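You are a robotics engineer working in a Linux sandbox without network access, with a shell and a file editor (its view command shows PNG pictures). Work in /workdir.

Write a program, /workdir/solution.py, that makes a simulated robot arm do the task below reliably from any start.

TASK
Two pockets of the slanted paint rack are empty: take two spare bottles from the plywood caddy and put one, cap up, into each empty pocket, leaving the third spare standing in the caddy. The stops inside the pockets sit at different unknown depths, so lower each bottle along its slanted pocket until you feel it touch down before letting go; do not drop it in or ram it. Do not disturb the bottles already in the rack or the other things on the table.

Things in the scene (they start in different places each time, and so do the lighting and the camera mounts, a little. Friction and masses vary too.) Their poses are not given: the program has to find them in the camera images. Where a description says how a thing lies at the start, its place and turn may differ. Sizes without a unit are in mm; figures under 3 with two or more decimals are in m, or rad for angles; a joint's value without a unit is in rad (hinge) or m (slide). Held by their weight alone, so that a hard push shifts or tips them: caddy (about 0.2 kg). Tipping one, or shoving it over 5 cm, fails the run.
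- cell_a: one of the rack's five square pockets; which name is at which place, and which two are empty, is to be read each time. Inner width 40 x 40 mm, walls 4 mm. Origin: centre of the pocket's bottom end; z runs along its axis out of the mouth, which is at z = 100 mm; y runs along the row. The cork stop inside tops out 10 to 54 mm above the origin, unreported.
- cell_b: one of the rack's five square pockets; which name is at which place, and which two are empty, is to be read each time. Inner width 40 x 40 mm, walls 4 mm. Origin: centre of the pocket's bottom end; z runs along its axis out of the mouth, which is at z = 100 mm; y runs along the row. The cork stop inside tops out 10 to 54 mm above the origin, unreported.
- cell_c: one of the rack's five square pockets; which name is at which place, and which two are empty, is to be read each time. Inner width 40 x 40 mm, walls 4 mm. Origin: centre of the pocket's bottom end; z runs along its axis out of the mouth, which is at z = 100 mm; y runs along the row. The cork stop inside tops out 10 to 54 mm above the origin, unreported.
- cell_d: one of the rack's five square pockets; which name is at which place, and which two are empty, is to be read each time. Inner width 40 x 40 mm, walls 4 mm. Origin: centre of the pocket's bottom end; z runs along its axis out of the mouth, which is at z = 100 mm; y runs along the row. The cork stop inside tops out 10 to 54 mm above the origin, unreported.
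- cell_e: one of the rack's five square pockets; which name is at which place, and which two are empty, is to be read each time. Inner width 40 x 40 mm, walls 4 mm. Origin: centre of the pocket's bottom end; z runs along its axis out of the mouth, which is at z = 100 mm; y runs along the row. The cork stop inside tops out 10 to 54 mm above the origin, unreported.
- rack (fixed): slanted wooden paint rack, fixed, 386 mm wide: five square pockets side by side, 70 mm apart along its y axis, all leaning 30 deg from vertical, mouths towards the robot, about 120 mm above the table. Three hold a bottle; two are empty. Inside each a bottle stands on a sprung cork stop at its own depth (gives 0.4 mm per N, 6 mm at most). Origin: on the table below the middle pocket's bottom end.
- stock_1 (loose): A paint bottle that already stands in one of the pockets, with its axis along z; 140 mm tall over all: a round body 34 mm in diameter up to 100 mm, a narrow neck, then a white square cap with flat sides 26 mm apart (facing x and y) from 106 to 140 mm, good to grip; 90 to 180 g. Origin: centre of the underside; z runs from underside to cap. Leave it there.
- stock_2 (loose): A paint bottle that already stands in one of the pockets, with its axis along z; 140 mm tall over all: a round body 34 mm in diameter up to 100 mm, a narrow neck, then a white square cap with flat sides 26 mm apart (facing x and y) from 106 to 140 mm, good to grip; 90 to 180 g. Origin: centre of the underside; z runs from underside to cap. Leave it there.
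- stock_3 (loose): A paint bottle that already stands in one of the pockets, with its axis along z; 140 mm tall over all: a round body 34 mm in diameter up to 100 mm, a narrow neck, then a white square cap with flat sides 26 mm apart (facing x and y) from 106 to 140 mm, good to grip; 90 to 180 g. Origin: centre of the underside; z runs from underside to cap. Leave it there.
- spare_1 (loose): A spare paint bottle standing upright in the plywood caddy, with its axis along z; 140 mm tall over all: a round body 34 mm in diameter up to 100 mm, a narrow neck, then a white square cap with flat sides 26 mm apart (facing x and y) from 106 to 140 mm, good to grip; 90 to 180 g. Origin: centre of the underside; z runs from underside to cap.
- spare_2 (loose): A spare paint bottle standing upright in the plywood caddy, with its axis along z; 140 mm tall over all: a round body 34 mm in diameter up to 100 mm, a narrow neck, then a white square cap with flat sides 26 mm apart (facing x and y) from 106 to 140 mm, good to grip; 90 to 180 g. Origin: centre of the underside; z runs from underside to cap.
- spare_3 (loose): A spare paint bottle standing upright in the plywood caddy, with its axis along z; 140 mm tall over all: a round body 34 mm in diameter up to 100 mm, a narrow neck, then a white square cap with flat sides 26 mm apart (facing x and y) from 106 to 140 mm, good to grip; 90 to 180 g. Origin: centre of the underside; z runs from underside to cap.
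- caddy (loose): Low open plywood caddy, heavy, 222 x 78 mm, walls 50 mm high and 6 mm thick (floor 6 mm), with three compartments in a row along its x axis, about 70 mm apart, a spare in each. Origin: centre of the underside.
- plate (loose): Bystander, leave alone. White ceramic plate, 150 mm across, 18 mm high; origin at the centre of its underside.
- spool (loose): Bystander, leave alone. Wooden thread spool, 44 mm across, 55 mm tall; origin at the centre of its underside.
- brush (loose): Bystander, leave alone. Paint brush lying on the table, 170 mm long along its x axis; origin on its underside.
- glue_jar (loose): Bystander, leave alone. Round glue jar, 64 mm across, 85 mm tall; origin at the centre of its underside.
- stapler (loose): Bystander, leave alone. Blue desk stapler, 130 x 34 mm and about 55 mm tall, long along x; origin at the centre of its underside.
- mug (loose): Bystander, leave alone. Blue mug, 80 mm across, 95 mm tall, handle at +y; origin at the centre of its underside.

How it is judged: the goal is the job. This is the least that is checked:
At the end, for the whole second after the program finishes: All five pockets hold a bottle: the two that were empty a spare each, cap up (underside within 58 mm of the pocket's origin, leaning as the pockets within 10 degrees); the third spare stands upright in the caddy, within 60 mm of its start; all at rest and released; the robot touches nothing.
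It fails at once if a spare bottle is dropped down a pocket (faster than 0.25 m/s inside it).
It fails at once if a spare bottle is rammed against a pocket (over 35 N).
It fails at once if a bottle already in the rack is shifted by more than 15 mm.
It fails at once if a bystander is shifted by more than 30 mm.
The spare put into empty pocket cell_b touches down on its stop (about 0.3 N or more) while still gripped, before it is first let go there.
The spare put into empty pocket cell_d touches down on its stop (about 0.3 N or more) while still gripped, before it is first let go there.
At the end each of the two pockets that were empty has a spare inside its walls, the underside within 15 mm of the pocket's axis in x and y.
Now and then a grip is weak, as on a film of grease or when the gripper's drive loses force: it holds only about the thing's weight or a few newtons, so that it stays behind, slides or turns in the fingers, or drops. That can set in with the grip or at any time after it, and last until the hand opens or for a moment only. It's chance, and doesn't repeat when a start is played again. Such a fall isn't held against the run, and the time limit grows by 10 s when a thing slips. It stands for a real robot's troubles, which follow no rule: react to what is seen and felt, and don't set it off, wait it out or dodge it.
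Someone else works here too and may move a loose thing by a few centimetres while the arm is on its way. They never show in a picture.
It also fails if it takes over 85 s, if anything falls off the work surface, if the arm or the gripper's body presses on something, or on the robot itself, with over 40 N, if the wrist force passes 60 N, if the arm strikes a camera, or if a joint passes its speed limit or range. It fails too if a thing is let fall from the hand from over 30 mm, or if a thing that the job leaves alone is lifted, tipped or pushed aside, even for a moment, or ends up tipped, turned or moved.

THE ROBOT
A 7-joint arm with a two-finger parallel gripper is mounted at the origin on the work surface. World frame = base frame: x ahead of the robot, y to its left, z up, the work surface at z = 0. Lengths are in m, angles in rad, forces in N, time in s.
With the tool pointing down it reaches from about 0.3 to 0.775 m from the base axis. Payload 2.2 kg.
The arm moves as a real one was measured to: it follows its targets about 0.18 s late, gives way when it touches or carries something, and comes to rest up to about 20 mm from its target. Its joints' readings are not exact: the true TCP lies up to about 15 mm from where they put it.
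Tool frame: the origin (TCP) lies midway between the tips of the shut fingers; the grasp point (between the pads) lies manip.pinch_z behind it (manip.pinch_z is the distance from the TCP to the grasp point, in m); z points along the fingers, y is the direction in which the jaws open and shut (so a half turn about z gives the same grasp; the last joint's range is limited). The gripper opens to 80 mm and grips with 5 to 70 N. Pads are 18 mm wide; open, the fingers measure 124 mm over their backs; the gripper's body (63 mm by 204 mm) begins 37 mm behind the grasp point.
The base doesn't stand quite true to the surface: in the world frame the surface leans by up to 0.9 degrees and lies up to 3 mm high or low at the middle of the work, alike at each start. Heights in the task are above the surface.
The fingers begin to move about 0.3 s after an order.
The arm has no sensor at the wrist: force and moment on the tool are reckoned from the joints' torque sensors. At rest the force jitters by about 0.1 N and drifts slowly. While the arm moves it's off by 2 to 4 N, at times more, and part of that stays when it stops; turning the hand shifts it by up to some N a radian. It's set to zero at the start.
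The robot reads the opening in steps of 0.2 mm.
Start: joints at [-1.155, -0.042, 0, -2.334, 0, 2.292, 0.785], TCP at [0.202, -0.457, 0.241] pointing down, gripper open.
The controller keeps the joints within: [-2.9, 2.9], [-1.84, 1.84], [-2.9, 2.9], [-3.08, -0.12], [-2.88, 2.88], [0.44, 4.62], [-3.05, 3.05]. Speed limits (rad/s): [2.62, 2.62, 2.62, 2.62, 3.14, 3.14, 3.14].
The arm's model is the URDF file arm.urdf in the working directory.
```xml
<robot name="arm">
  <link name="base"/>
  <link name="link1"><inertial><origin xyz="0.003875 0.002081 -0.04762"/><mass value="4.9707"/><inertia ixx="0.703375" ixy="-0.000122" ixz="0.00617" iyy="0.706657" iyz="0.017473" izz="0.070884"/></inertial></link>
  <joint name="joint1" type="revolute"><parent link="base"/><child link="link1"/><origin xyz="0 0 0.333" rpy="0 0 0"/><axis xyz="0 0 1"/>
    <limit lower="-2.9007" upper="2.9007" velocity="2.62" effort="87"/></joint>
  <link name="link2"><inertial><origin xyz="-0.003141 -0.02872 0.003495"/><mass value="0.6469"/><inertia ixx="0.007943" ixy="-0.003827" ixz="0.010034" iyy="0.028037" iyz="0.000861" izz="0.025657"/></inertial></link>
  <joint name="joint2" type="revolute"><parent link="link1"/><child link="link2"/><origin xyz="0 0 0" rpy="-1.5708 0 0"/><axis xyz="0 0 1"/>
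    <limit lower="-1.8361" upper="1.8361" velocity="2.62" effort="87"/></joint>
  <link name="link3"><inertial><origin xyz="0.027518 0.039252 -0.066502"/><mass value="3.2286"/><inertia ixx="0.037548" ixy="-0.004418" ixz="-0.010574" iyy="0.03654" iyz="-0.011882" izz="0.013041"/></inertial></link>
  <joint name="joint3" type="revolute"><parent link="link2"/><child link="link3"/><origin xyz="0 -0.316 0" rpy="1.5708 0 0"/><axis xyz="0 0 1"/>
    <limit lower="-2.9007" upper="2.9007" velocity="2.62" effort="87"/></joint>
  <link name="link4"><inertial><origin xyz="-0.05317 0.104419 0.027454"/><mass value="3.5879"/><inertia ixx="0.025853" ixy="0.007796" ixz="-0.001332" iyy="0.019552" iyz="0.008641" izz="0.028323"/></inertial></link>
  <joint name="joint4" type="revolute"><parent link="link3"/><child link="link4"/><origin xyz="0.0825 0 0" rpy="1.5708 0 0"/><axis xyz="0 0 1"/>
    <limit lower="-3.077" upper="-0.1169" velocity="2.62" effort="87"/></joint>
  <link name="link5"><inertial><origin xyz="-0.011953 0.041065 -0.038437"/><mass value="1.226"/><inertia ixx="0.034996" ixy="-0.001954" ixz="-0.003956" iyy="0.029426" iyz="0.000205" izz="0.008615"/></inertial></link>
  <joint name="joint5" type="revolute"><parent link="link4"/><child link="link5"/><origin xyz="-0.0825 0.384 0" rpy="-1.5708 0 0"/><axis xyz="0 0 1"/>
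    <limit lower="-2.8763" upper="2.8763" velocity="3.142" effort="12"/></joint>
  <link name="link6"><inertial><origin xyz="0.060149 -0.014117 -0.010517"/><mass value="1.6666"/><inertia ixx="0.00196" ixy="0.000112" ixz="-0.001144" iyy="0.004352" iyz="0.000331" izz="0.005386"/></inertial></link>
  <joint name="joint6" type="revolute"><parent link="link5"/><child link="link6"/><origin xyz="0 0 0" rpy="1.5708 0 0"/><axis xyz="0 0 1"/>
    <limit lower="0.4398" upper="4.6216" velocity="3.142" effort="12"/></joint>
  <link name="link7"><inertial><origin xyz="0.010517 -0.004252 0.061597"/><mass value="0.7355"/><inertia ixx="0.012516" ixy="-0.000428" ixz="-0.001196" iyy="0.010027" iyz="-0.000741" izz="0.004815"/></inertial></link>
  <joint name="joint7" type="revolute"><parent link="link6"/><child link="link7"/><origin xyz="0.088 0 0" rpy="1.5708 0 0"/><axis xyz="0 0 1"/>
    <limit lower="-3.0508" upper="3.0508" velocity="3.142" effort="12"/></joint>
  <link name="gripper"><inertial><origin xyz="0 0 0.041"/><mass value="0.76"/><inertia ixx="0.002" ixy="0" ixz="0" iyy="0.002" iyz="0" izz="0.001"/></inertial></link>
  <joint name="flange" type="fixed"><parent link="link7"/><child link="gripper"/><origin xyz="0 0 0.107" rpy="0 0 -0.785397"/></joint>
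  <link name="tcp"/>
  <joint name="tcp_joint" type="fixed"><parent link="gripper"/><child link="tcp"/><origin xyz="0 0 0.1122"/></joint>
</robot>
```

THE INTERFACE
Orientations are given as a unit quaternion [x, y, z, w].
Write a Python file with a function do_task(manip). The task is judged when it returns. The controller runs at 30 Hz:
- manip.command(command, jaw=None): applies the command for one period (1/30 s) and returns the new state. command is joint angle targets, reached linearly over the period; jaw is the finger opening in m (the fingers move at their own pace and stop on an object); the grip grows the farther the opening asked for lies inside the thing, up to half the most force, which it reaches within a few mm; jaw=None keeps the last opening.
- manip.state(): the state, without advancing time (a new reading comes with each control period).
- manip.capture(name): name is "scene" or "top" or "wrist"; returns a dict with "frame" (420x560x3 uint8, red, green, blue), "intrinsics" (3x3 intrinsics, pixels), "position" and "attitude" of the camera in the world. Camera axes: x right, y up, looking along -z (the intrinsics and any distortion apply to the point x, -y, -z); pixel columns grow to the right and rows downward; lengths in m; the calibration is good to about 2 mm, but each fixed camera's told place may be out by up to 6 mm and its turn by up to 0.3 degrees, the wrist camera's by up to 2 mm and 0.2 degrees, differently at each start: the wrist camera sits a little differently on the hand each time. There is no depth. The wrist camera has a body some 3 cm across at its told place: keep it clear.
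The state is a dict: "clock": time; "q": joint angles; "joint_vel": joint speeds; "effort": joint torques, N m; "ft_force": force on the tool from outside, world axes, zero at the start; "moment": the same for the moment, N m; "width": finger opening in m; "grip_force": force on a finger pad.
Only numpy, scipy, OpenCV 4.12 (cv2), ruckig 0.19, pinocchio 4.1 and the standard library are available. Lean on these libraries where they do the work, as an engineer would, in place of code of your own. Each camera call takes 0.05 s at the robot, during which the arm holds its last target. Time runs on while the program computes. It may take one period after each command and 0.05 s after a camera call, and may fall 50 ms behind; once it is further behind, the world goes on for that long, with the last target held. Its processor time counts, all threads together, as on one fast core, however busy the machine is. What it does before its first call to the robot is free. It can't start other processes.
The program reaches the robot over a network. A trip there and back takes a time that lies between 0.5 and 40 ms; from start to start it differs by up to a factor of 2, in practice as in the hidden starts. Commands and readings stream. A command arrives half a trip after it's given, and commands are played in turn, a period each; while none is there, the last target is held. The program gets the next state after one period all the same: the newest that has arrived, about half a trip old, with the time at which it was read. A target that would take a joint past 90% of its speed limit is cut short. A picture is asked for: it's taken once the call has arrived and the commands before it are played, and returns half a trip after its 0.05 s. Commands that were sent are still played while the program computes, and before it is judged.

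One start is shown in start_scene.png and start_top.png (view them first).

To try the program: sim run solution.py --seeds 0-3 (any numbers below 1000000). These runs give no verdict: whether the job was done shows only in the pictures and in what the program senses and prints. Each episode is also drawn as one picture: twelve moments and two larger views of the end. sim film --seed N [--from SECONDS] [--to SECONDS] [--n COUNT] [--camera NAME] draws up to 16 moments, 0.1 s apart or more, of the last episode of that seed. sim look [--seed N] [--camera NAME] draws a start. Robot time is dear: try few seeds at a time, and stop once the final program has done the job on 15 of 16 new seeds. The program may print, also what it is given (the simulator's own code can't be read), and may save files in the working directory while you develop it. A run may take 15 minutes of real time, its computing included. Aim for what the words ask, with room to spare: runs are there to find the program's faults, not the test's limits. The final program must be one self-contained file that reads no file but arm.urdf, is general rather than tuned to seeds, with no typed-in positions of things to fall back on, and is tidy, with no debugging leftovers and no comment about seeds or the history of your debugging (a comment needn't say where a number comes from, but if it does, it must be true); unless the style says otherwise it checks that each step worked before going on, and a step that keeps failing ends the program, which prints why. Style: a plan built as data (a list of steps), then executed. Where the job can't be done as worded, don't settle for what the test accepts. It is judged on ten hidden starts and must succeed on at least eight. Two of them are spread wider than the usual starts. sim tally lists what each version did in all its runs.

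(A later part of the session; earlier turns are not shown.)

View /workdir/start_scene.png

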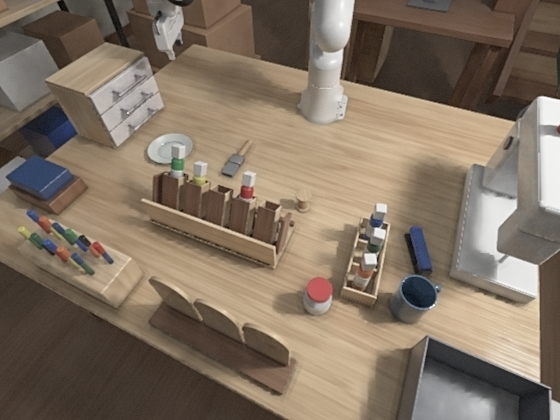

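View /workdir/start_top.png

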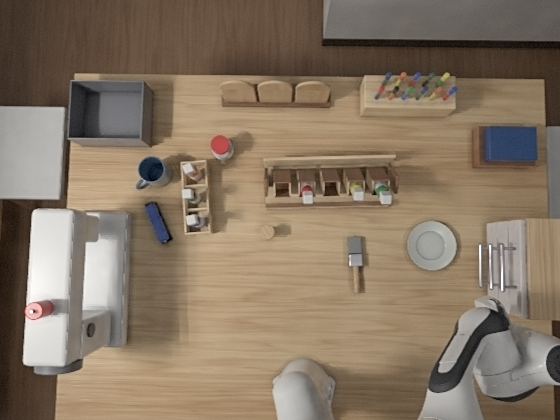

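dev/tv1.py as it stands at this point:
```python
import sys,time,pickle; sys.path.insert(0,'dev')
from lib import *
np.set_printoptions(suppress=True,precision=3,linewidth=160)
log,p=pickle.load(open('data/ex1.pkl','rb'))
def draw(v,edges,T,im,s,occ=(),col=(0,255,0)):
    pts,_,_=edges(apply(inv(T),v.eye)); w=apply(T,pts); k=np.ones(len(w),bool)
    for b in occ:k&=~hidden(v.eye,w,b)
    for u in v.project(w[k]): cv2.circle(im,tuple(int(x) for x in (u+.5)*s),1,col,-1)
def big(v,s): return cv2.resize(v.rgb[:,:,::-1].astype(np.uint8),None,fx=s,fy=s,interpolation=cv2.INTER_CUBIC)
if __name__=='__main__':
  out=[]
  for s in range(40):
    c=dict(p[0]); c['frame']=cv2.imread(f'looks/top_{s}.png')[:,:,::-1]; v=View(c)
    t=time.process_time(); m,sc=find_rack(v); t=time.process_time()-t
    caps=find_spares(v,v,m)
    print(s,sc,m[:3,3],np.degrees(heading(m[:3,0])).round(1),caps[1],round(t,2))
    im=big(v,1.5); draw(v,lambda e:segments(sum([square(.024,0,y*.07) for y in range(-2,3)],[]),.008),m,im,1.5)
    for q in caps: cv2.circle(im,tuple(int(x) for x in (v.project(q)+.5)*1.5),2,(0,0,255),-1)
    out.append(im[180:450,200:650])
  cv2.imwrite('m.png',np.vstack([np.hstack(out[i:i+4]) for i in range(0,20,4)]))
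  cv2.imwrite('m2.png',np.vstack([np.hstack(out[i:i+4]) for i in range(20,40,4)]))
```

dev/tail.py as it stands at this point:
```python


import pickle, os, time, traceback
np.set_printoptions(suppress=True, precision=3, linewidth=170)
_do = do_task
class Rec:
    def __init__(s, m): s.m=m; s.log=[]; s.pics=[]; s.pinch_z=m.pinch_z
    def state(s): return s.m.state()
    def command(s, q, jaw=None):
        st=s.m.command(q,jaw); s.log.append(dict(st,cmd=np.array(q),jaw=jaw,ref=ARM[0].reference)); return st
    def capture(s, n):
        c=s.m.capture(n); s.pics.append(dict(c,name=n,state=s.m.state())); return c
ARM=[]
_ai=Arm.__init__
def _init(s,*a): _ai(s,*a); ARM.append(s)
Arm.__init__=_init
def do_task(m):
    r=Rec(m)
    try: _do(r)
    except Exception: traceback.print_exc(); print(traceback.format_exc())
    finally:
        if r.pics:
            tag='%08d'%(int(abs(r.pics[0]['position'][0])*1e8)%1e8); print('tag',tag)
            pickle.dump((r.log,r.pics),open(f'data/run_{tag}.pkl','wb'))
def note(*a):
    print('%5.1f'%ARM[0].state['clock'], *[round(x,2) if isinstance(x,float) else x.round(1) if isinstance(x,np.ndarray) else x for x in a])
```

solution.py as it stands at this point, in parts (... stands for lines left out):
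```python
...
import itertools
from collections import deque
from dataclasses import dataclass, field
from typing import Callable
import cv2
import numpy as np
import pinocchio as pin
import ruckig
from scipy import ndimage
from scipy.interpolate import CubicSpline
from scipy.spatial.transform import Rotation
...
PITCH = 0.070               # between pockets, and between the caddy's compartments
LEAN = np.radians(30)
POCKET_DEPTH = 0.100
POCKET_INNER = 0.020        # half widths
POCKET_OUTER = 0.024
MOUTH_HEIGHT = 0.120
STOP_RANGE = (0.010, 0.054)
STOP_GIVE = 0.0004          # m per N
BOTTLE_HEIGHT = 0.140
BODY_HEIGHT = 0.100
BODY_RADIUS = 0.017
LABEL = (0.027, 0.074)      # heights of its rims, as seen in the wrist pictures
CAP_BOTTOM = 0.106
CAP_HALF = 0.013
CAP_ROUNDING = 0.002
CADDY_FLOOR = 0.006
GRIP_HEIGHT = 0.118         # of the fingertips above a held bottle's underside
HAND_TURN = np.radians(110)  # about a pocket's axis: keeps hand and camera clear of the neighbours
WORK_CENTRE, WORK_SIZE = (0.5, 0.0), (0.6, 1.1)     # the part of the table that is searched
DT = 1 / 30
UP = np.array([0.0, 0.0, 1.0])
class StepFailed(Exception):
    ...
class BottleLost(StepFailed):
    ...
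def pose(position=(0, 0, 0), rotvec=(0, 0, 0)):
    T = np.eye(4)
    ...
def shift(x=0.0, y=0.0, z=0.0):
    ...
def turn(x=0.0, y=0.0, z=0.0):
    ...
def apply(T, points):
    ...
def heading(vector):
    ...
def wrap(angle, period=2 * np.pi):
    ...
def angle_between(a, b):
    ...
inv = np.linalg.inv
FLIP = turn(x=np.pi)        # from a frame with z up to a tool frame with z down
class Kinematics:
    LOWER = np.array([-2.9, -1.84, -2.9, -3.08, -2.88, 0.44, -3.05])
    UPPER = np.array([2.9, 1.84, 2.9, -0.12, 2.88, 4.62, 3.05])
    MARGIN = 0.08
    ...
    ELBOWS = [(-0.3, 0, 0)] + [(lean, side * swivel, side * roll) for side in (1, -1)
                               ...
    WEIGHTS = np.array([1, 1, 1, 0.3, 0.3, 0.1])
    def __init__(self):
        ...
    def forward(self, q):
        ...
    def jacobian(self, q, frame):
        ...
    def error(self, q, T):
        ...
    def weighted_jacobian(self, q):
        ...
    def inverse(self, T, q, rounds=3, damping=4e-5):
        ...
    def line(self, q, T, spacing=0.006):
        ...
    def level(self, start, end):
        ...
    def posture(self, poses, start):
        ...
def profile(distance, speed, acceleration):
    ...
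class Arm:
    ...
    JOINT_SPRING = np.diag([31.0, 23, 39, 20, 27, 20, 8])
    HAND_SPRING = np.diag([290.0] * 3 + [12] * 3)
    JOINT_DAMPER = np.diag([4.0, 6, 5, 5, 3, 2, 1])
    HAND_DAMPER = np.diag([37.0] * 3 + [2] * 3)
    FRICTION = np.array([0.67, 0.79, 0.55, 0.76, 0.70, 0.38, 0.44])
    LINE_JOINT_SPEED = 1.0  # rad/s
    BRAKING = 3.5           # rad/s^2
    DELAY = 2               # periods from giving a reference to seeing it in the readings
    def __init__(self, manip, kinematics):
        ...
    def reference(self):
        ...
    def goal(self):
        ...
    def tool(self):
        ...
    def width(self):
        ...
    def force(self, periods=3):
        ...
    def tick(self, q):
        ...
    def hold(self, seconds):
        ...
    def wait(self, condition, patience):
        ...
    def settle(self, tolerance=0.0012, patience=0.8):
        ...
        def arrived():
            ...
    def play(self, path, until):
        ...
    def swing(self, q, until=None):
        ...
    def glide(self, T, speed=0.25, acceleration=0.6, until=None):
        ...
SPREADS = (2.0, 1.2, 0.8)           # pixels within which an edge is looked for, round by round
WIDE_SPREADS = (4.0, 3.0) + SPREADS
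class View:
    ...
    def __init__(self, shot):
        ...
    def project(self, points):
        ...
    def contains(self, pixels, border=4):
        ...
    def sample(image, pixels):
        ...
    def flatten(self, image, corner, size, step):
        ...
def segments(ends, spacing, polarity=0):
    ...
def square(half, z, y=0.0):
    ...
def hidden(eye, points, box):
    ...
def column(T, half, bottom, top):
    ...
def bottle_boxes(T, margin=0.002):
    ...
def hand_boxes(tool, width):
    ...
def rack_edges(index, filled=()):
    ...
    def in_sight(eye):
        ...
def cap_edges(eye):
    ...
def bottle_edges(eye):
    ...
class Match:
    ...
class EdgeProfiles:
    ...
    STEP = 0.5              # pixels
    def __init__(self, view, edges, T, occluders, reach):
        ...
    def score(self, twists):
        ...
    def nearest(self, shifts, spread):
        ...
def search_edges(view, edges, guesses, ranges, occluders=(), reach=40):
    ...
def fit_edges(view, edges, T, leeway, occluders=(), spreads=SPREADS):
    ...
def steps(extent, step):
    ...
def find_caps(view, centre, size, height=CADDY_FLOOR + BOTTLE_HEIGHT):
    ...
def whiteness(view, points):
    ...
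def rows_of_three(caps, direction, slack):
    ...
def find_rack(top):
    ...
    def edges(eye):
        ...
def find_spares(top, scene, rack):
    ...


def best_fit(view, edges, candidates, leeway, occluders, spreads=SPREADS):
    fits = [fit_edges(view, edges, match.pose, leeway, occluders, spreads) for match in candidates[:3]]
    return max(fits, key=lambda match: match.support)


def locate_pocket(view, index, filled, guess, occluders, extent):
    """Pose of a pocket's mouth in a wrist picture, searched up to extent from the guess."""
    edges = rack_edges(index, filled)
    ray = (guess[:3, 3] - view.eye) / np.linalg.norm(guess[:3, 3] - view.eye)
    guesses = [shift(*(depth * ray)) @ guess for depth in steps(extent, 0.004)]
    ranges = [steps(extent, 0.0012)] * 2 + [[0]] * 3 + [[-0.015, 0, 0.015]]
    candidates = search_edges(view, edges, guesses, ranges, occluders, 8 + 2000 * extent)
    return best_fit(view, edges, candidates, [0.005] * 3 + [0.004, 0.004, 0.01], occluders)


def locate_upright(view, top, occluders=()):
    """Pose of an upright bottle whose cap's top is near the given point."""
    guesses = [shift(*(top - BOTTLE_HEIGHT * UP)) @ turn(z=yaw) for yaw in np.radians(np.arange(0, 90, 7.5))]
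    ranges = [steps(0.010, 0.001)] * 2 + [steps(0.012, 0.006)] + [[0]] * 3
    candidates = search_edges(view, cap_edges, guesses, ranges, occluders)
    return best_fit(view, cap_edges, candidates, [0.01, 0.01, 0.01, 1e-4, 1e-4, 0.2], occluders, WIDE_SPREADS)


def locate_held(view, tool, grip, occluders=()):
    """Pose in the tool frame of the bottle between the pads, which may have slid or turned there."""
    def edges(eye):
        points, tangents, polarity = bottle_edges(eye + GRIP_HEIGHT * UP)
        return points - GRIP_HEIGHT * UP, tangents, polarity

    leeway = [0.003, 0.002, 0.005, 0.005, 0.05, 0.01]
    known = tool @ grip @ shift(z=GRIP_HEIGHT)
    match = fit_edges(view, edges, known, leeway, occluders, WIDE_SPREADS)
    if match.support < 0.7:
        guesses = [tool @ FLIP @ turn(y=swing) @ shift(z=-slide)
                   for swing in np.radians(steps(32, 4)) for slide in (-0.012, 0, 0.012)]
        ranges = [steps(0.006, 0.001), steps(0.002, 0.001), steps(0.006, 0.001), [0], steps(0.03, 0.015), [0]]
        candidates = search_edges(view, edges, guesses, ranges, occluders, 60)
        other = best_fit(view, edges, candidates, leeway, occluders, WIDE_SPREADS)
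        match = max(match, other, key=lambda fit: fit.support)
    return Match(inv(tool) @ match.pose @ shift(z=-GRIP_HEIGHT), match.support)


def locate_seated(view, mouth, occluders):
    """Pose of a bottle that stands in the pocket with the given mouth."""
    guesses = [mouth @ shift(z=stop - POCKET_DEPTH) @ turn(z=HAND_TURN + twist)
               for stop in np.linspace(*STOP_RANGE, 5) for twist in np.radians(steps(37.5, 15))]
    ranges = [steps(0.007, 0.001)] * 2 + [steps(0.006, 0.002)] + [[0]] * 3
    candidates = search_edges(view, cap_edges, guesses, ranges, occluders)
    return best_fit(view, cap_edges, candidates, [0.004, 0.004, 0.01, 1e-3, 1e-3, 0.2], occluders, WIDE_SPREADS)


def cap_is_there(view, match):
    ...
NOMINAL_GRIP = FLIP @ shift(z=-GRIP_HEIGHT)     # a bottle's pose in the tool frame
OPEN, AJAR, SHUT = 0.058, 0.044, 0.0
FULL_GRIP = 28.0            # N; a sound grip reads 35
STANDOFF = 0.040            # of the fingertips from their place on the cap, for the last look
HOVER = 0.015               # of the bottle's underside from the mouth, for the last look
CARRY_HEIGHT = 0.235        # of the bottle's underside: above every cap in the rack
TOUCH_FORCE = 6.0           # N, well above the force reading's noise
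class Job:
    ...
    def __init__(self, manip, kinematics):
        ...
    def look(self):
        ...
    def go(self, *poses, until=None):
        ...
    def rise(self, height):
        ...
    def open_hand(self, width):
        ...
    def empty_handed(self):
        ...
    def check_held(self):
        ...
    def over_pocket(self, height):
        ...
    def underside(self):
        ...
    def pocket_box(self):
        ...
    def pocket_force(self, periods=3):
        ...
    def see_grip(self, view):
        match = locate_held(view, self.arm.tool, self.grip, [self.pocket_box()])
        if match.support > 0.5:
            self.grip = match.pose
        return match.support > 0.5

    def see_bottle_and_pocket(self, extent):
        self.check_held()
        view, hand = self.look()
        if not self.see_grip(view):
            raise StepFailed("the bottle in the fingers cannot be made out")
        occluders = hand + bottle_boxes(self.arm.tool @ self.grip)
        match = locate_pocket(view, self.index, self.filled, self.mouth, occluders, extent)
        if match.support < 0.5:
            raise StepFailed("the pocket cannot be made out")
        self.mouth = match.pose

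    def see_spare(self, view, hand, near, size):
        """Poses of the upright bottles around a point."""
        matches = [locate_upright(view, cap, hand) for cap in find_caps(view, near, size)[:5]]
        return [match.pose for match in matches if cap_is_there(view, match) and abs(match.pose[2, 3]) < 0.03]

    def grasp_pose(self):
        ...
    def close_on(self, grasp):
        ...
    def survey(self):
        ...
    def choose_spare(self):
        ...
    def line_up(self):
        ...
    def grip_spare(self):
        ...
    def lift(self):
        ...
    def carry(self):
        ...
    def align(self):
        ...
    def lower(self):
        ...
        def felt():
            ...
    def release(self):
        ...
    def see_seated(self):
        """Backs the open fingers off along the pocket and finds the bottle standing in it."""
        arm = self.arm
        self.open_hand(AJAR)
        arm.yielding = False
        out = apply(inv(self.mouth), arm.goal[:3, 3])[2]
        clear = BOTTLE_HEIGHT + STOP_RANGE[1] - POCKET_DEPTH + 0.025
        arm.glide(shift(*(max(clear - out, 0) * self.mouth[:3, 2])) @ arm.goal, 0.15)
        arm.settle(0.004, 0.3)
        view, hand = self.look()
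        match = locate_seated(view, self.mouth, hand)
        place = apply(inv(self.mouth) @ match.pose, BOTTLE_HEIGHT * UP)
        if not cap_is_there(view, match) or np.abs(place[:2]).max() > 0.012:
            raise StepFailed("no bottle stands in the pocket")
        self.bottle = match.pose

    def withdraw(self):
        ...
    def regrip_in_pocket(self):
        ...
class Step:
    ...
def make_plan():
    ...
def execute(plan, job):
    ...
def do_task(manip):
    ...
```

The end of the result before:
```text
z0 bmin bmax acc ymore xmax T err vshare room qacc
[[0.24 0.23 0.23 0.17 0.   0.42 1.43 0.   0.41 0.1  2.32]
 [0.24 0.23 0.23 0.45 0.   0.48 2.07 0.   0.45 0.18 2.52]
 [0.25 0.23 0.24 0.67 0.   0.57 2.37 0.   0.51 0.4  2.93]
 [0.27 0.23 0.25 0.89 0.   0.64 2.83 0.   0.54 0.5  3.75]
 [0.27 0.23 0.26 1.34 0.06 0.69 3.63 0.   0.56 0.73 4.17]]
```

```bash
cd /workdir; sim run dev/try.py --seeds 2-5
```

```text
seed 2: ran (48.43 s, 3.37 s of it while the program computed)
  peaks (forces smoothed over 0.04 s; joint_speed as a share of its limit): {'wrist_N': 8.39, 'joint_speed': 0.54}
  printed:
      0.0 -- survey
      0.0 -- choose spare 1
      2.8 spares [(array([0.483, 0.167, 0.01 ]), 0.93), (array([ 0.421,  0.169, -0.001]), 0.88), (array([0.569, 0.154, 0.006]), 0.89)]
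      2.8 -- line up on spare 1
      4.7 spares [(array([0.479, 0.172, 0.011]), 0.8), (array([0.421, 0.174, 0.007]), 0.96), (array([ 0.351,  0.099, -0.006]), np.float64(0.0))]
      4.7 -- grip spare 1
      6.2 between [ 2.  -0.6 -2.2] 0.65
      7.8 -- lift spare 1
      9.3 -- carry spare 1
     12.0 grip [ 2.3 -0.   0.4] 0.86
     12.0 pocket [  6.1 -13.9   0.4] 0.77
     12.0 -- align spare 1
     14.5 grip [2.5 0.4 0.2] 0.87
     14.5 pocket [-5.   1.4 -0. ] 0.63
     14.5 offset [ 5.2 -2.  14. ]
     16.0 grip [2.6 0.3 0.2] 0.86
     16.0 pocket [-0.9 -0.3 -1.1] 0.63
     16.0 offset [-0.2  0.2 15.6]
     16.0 -- lower spare 1
     20.1 grip [3.5 0.3 0.1] 0.86
     20.1 stop [  0.5  -0.6 -75.2] [-2.1  0.4  6.9]
     20.1 -- release spare 1
     21.0 eased [  1.3  -0.3 -73.4] [-1.2 -0.1  2.9]
     22.1 -- withdraw from spare 1
     23.3 seated [-1.2 -1.5 69.4] 0.77
     24.4 -- choose spare 2
     27.4 spares [(array([0.482, 0.167, 0.005]), 0.89), (array([0.569, 0.154, 0.004]), 0.93)]
     27.4 -- line up on spare 2
     29.1 spares [(array([0.479, 0.171, 0.008]), 0.94)]
     29.1 -- grip spare 2
     30.5 between [ 0.1 -0.3 -2.6] 0.81
     31.6 -- lift spare 2
     33.1 -- carry spare 2
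     35.4 grip [ 1.5 -0.4 -0.4] 0.85
     35.4 pocket [ 7.7 -7.5  0.6] 0.77
     35.4 -- align spare 2
     38.0 grip [ 1.7 -0.4 -0.6] 0.85
     38.0 pocket [-2.8 -0.   0. ] 0.7
     38.0 offset [ 3.9 -0.1 14.1]
     39.0 grip [ 1.7 -0.4 -0.6] 0.85
     39.0 pocket [-3.3 -0.2 -1. ] 0.65
     39.0 offset [ 2.1  0.1 15.7]
     39.6 grip [ 1.7 -0.4 -0.6] 0.85
     39.6 pocket [-0.1  0.1  0.6] 0.68
     39.6 offset [ 0.3 -0.4 14.5]
     39.6 -- lower spare 2
     42.9 grip [ 2.  -0.8 -0.9] 0.85
     42.9 stop [  1.7   2.3 -57.2] [-1.9 -1.4  8.5]
     42.9 -- release spare 2
     43.7 eased [  2.4   2.6 -54.7] [-0.1  0.   2.8]
     44.9 -- withdraw from spare 2
     46.0 seated [-1.8  1.  86.4] 0.93
    done: both pockets are filled
    tag 41606874
seed 3: ran (49.4 s, 3.15 s of it while the program computed)
  peaks (forces smoothed over 0.04 s; joint_speed as a share of its limit): {'wrist_N': 10.21, 'joint_speed': 0.54}
  printed:
      0.0 -- survey
      0.0 -- choose spare 1
      3.0 spares [(array([0.444, 0.312, 0.009]), 0.98), (array([0.378, 0.305, 0.003]), 0.99), (array([0.52 , 0.322, 0.004]), 0.98), (array([ 0.265,  0.376, -0.006]), np.float64(0.0))]
      3.0 -- line up on spare 1
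      4.8 spares [(array([0.376, 0.308, 0.01 ]), 0.81), (array([0.439, 0.315, 0.011]), 0.92)]
      4.8 -- grip spare 1
      6.3 between [ 1.2 -0.8 -2.9] 0.88
      7.4 -- lift spare 1
      8.9 -- carry spare 1
     11.8 grip [ 1.9  0.5 -0.5] 0.84
     11.8 pocket [ 9.5 -4.9 -2.4] 0.74
     11.8 -- align spare 1
     14.5 grip [ 2.2  0.6 -1.3] 0.81
     14.5 pocket [-6.7  1.6  0. ] 0.66
     14.5 offset [ 7.2 -2.6 13.6]
     16.0 grip [ 2.1  0.5 -1.3] 0.84
     16.0 pocket [0.3 0.1 0.1] 0.69
     16.0 offset [-0.8 -1.  14.6]
     16.0 -- lower spare 1
     19.6 grip [ 2.1  0.9 -0.9] 0.89
     19.6 stop [ -0.2   0.8 -65.2] [-2.3  0.1  7.1]
     19.6 -- release spare 1
     20.6 eased [  0.7   0.9 -63.5] [-1.9  1.   2.4]
     21.7 -- withdraw from spare 1
     22.9 seated [-0.3  0.1 76.1] 0.86
     23.9 -- choose spare 2
     27.1 spares [(array([0.444, 0.312, 0.008]), 0.97), (array([0.52 , 0.322, 0.004]), 0.97), (array([ 0.266,  0.384, -0.006]), np.float64(0.0))]
     27.1 -- line up on spare 2
     28.8 spares [(array([0.438, 0.315, 0.005]), 0.86)]
     28.8 -- grip spare 2
     30.3 between [ 1.7 -0.8  2.3] 0.85
     31.3 -- lift spare 2
     32.9 -- carry spare 2
     35.7 grip [-4.6 -0.6  2.6] 0.84
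     35.7 pocket [11.1 -1.4 -2.7] 0.69
     35.7 -- align spare 2
     37.7 grip [-4.6 -0.3  2.3] 0.85
     37.7 pocket [-4.6  0.5 -0.1] 0.54
     37.7 offset [ 4.7 -1.  13.7]
     39.1 grip [-4.7 -0.4  2.4] 0.86
     39.1 pocket [-0.9  0.2  0. ] 0.59
     39.1 offset [-0.2 -0.6 14.6]
     39.1 -- lower spare 2
     42.8 grip [-4.  -0.2  6.5] 0.89
     42.8 stop [  1.3   1.  -58.7] [-3.3 -0.9 10.4]
     42.8 -- release spare 2
     44.7 eased [  2.3   1.6 -55.6] [-2.2 -0.   2.2]
     45.8 -- withdraw from spare 2
     47.0 seated [-2.   0.1 83.5] 0.85
    done: both pockets are filled
    tag 42910281
seed 4: ran (50.39 s, 3.04 s of it while the program computed)
  peaks (forces smoothed over 0.04 s; joint_speed as a share of its limit): {'wrist_N': 6.5, 'joint_speed': 0.54}
  printed:
      0.0 -- survey
      0.0 -- choose spare 1
      2.8 spares [(array([0.401, 0.199, 0.003]), 0.82), (array([0.477, 0.197, 0.011]), 0.93), (array([0.545, 0.193, 0.006]), 1.0), (array([ 0.285,  0.286, -0.006]), np.float64(0.0))]
      2.8 -- line up on spare 1
      4.8 spares [(array([0.399, 0.204, 0.007]), 0.82)]
      4.8 -- grip spare 1
      6.1 between [ 0.4 -0.6 -2.7] 0.75
      7.2 -- lift spare 1
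      8.7 -- carry spare 1
     11.6 grip [ 1.2  1.5 -1.3] 0.8
     11.6 pocket [16.1 -6.7 -8. ] 0.84
     11.6 -- align spare 1
     14.5 grip [ 1.4  2.  -1.6] 0.83
     14.5 pocket [-2.8  1.4 -0.2] 0.75
     14.5 offset [ 1.7 -1.3 13.7]
     15.7 grip [ 1.4  2.  -1.6] 0.83
     15.7 pocket [-2.8  0.1 -0.3] 0.71
     15.7 offset [ 1.8  0.2 14.8]
     16.3 grip [ 1.4  2.1 -1.6] 0.82
     16.3 pocket [-0.2  0.   0.1] 0.72
     16.3 offset [-0.  -0.5 14.8]
     16.3 -- lower spare 1
     20.2 grip [ 2.5  2.5 -1.8] 0.79
     20.2 stop [  0.3  -2.3 -73.4] [-1.7  0.6  6.6]
     20.2 -- release spare 1
     21.3 eased [  1.   -1.7 -71.4] [-0.7  0.1  2.5]
     22.5 -- withdraw from spare 1
     23.7 seated [-1.2 -3.  68.5] 0.97
     24.8 -- choose spare 2
     27.8 spares [(array([0.477, 0.197, 0.011]), 0.89), (array([0.545, 0.193, 0.007]), 1.0), (array([ 0.285,  0.288, -0.006]), np.float64(0.0))]
     27.8 -- line up on spare 2
     29.7 spares [(array([0.473, 0.199, 0.006]), 0.83), (array([ 0.415,  0.22 , -0.004]), np.float64(0.09)), (array([0.542, 0.195, 0.006]), 0.83)]
     29.7 -- grip spare 2
     31.3 between [-0.6 -0.4 -4. ] 0.71
     32.4 -- lift spare 2
     34.0 -- carry spare 2
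     36.6 grip [ 1.  -0.5  0. ] 0.83
     36.6 pocket [16.7 -4.9 -7.5] 0.83
     36.6 -- align spare 2
     38.7 grip [ 1.3  0.  -0.3] 0.86
     38.7 pocket [-4.6  0.9 -0.5] 0.69
     38.7 offset [ 4.3 -0.4 14.2]
     40.1 grip [ 1.  -0.2 -0.3] 0.85
     40.1 pocket [-0.7 -0.  -0.6] 0.68
     40.1 offset [ 0.2 -1.  15.1]
     40.1 -- lower spare 2
     44.5 grip [ 0.3 -0.5  1.6] 0.72
     44.5 stop [  1.8  -1.9 -83.7] [-1.  -0.5  5.8]
     44.5 -- release spare 2
     45.5 eased [  2.5  -1.7 -82.3] [-0.1 -1.1  3. ]
     46.6 -- withdraw from spare 2
     47.9 seated [-1.9 -1.9 58.4] 0.87
    done: both pockets are filled
    tag 40568603
seed 5: ran (47.33 s, 2.62 s of it while the program computed)
  peaks (forces smoothed over 0.04 s; joint_speed as a share of its limit): {'wrist_N': 7.69, 'joint_speed': 0.48}
  printed:
      0.0 -- survey
      0.0 -- choose spare 1
      2.8 spares [(array([0.485, 0.196, 0.011]), 0.92), (array([0.566, 0.208, 0.007]), 0.94), (array([0.418, 0.192, 0.004]), 0.87)]
      2.8 -- line up on spare 1
      4.7 spares [(array([0.415, 0.196, 0.007]), 0.96), (array([0.481, 0.2  , 0.008]), 0.9)]
      4.7 -- grip spare 1
      6.1 between [ 1.1 -0.9 -3.6] 0.83
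      7.2 -- lift spare 1
      8.8 -- carry spare 1
     11.2 grip [ 2.6 -0.4 -1. ] 0.79
     11.2 pocket [14.1 -4.1 -4.7] 0.8
     11.2 -- align spare 1
     13.5 grip [ 2.5  0.3 -3.5] 0.81
     13.5 pocket [-5.   0.8 -0. ] 0.6
     13.5 offset [ 5.1 -1.4 11.7]
     15.0 grip [ 2.7  0.5 -1.3] 0.79
     15.0 pocket [-1.3  0.1  0. ] 0.66
     15.0 offset [ 1.2 -0.9 16.9]
     15.0 -- lower spare 1
     18.7 grip [ 3.7  0.8 -1.4] 0.86
     18.7 stop [  0.    0.2 -66. ] [-1.  -0.4  7.9]
     18.7 -- release spare 1
     19.6 eased [  0.5   0.6 -64. ] [ 1.1 -0.7  2.8]
     20.7 -- withdraw from spare 1
     21.9 seated [-0.5 -0.4 76.4] 0.95
     23.0 -- choose spare 2
     25.9 spares [(array([0.566, 0.207, 0.007]), 0.93), (array([0.485, 0.196, 0.006]), 0.93)]
     25.9 -- line up on spare 2
     27.6 spares [(array([0.48 , 0.199, 0.007]), 0.82)]
     27.6 -- grip spare 2
     29.1 between [ 0.3 -0.4 -4.3] 0.75
     30.1 -- lift spare 2
     31.7 -- carry spare 2
     34.3 grip [ 1.3  0.  -1.1] 0.74
     34.3 pocket [13.4 -0.9 -6.5] 0.81
     34.3 -- align spare 2
     36.3 grip [ 1.7  0.9 -0.1] 0.87
     36.3 pocket [-5.4 -0.   0.5] 0.68
     36.3 offset [ 5.1  0.  14.5]
     37.7 grip [ 1.5  0.7 -0. ] 0.87
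     37.7 pocket [-0.4 -0.  -0.4] 0.71
     37.7 offset [-0.7 -0.3 14.9]
     37.7 -- lower spare 2
     41.6 grip [ 0.7  0.6 -0. ] 0.86
     41.6 stop [  1.2  -0.2 -72.8] [-0.7 -1.   8.4]
     41.6 -- release spare 2
     42.6 eased [  1.9   0.1 -70.6] [-0.9 -0.7  2.9]
     43.7 -- withdraw from spare 2
     44.9 seated [-1.3  0.1 68.4] 0.96
    done: both pockets are filled
    tag 41452208
seed 2 drawn, picture: /workdir/pics/film_8_2.png
seed 3 drawn, picture: /workdir/pics/film_8_3.png
seed 4 drawn, picture: /workdir/pics/film_8_4.png
seed 5 drawn, picture: /workdir/pics/film_8_5.png
4 run
```

```bash
cd /workdir; cat >> dev/tail.py <<'E'
FITS=[]
def _wrap(name):
    f=globals()[name]
    def g(view,*a,**k):
        m=f(view,*a,**k); FITS.append((name,view.eye.copy(),[x for x in a],m.pose,m.support)); return m
    globals()[name]=g
for _n in ('locate_pocket','locate_held','locate_seated','locate_upright'): _wrap(_n)
E
sed -i "s/pickle.dump((r.log,r.pics),open(f'data\/run_{tag}.pkl','wb'))/pickle.dump((r.log,r.pics),open(f'data\/run_{tag}.pkl','wb')); pickle.dump(FITS,open(f'data\/fit_{tag}.pkl','wb'))/" dev/tail.py
cat > dev/tv4.py <<'E'
import sys; sys.path.insert(0,'dev')
from tv1 import *
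kin=Kinematics(); G=FLIP@shift(z=-.118)
log,pics=pickle.load(open('data/run_42910281.pkl','rb')); w=[c for c in pics if c['name']=='wrist']
m,filled=find_rack(View(pics[0])); e=sorted(set(range(5))-set(filled)); mouth=m@shift(y=(e[1]-2)*.07); filled=set(filled)|{e[0]}
out=[]
for c in [c for c in w if 30<c['state']['clock']<44]:
    v=View(c); tool=kin.forward(c['state']['q']); t=c['state']['clock']
    M=locate_held(v,tool,G,[column(mouth,.024,-.1,0)]); d=inv(G)@M.pose; print(t,d[:3,3]*1e3,np.degrees(pin.log3(d[:3,:3])),M.support)
    im=big(v,3); draw(v,bottle_edges,tool@M.pose,im,3)
    if 35<t<42:
        occ=hand_boxes(tool,.026)+bottle_boxes(tool@M.pose)
        P=locate_pocket(v,e[1],filled,mouth,occ,.03 if t<36 else .008); mouth=P.pose; draw(v,rack_edges(e[1],filled),mouth,im,3,occ,(0,255,255)); print(P.support)
    out.append(im[:,780:1220])
cv2.imwrite('m.png',np.hstack(out))
E
python3 dev/tv4.py
```

View /workdir/m.png

```text
30.3417 [ 2.17  -0.35   2.617] [ 0.153 -0.847 -0.653] 0.8532701862211363
35.7583 [-4.89  -0.098  1.998] [0.012 2.167 0.323] 0.8393854782606924
0.686769221279434
37.7917 [-4.82  -0.439  2.28 ] [-0.016  2.137  0.375] 0.8465907508381535
0.5473799819102406
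39.2083 [-4.716 -0.337  2.357] [-0.02   2.166  0.298] 0.859294752677468
0.5976100067075485
42.8333 [-3.958 -0.218  6.479] [ 0.105  2.102 -0.069] 0.8862014554518065
```

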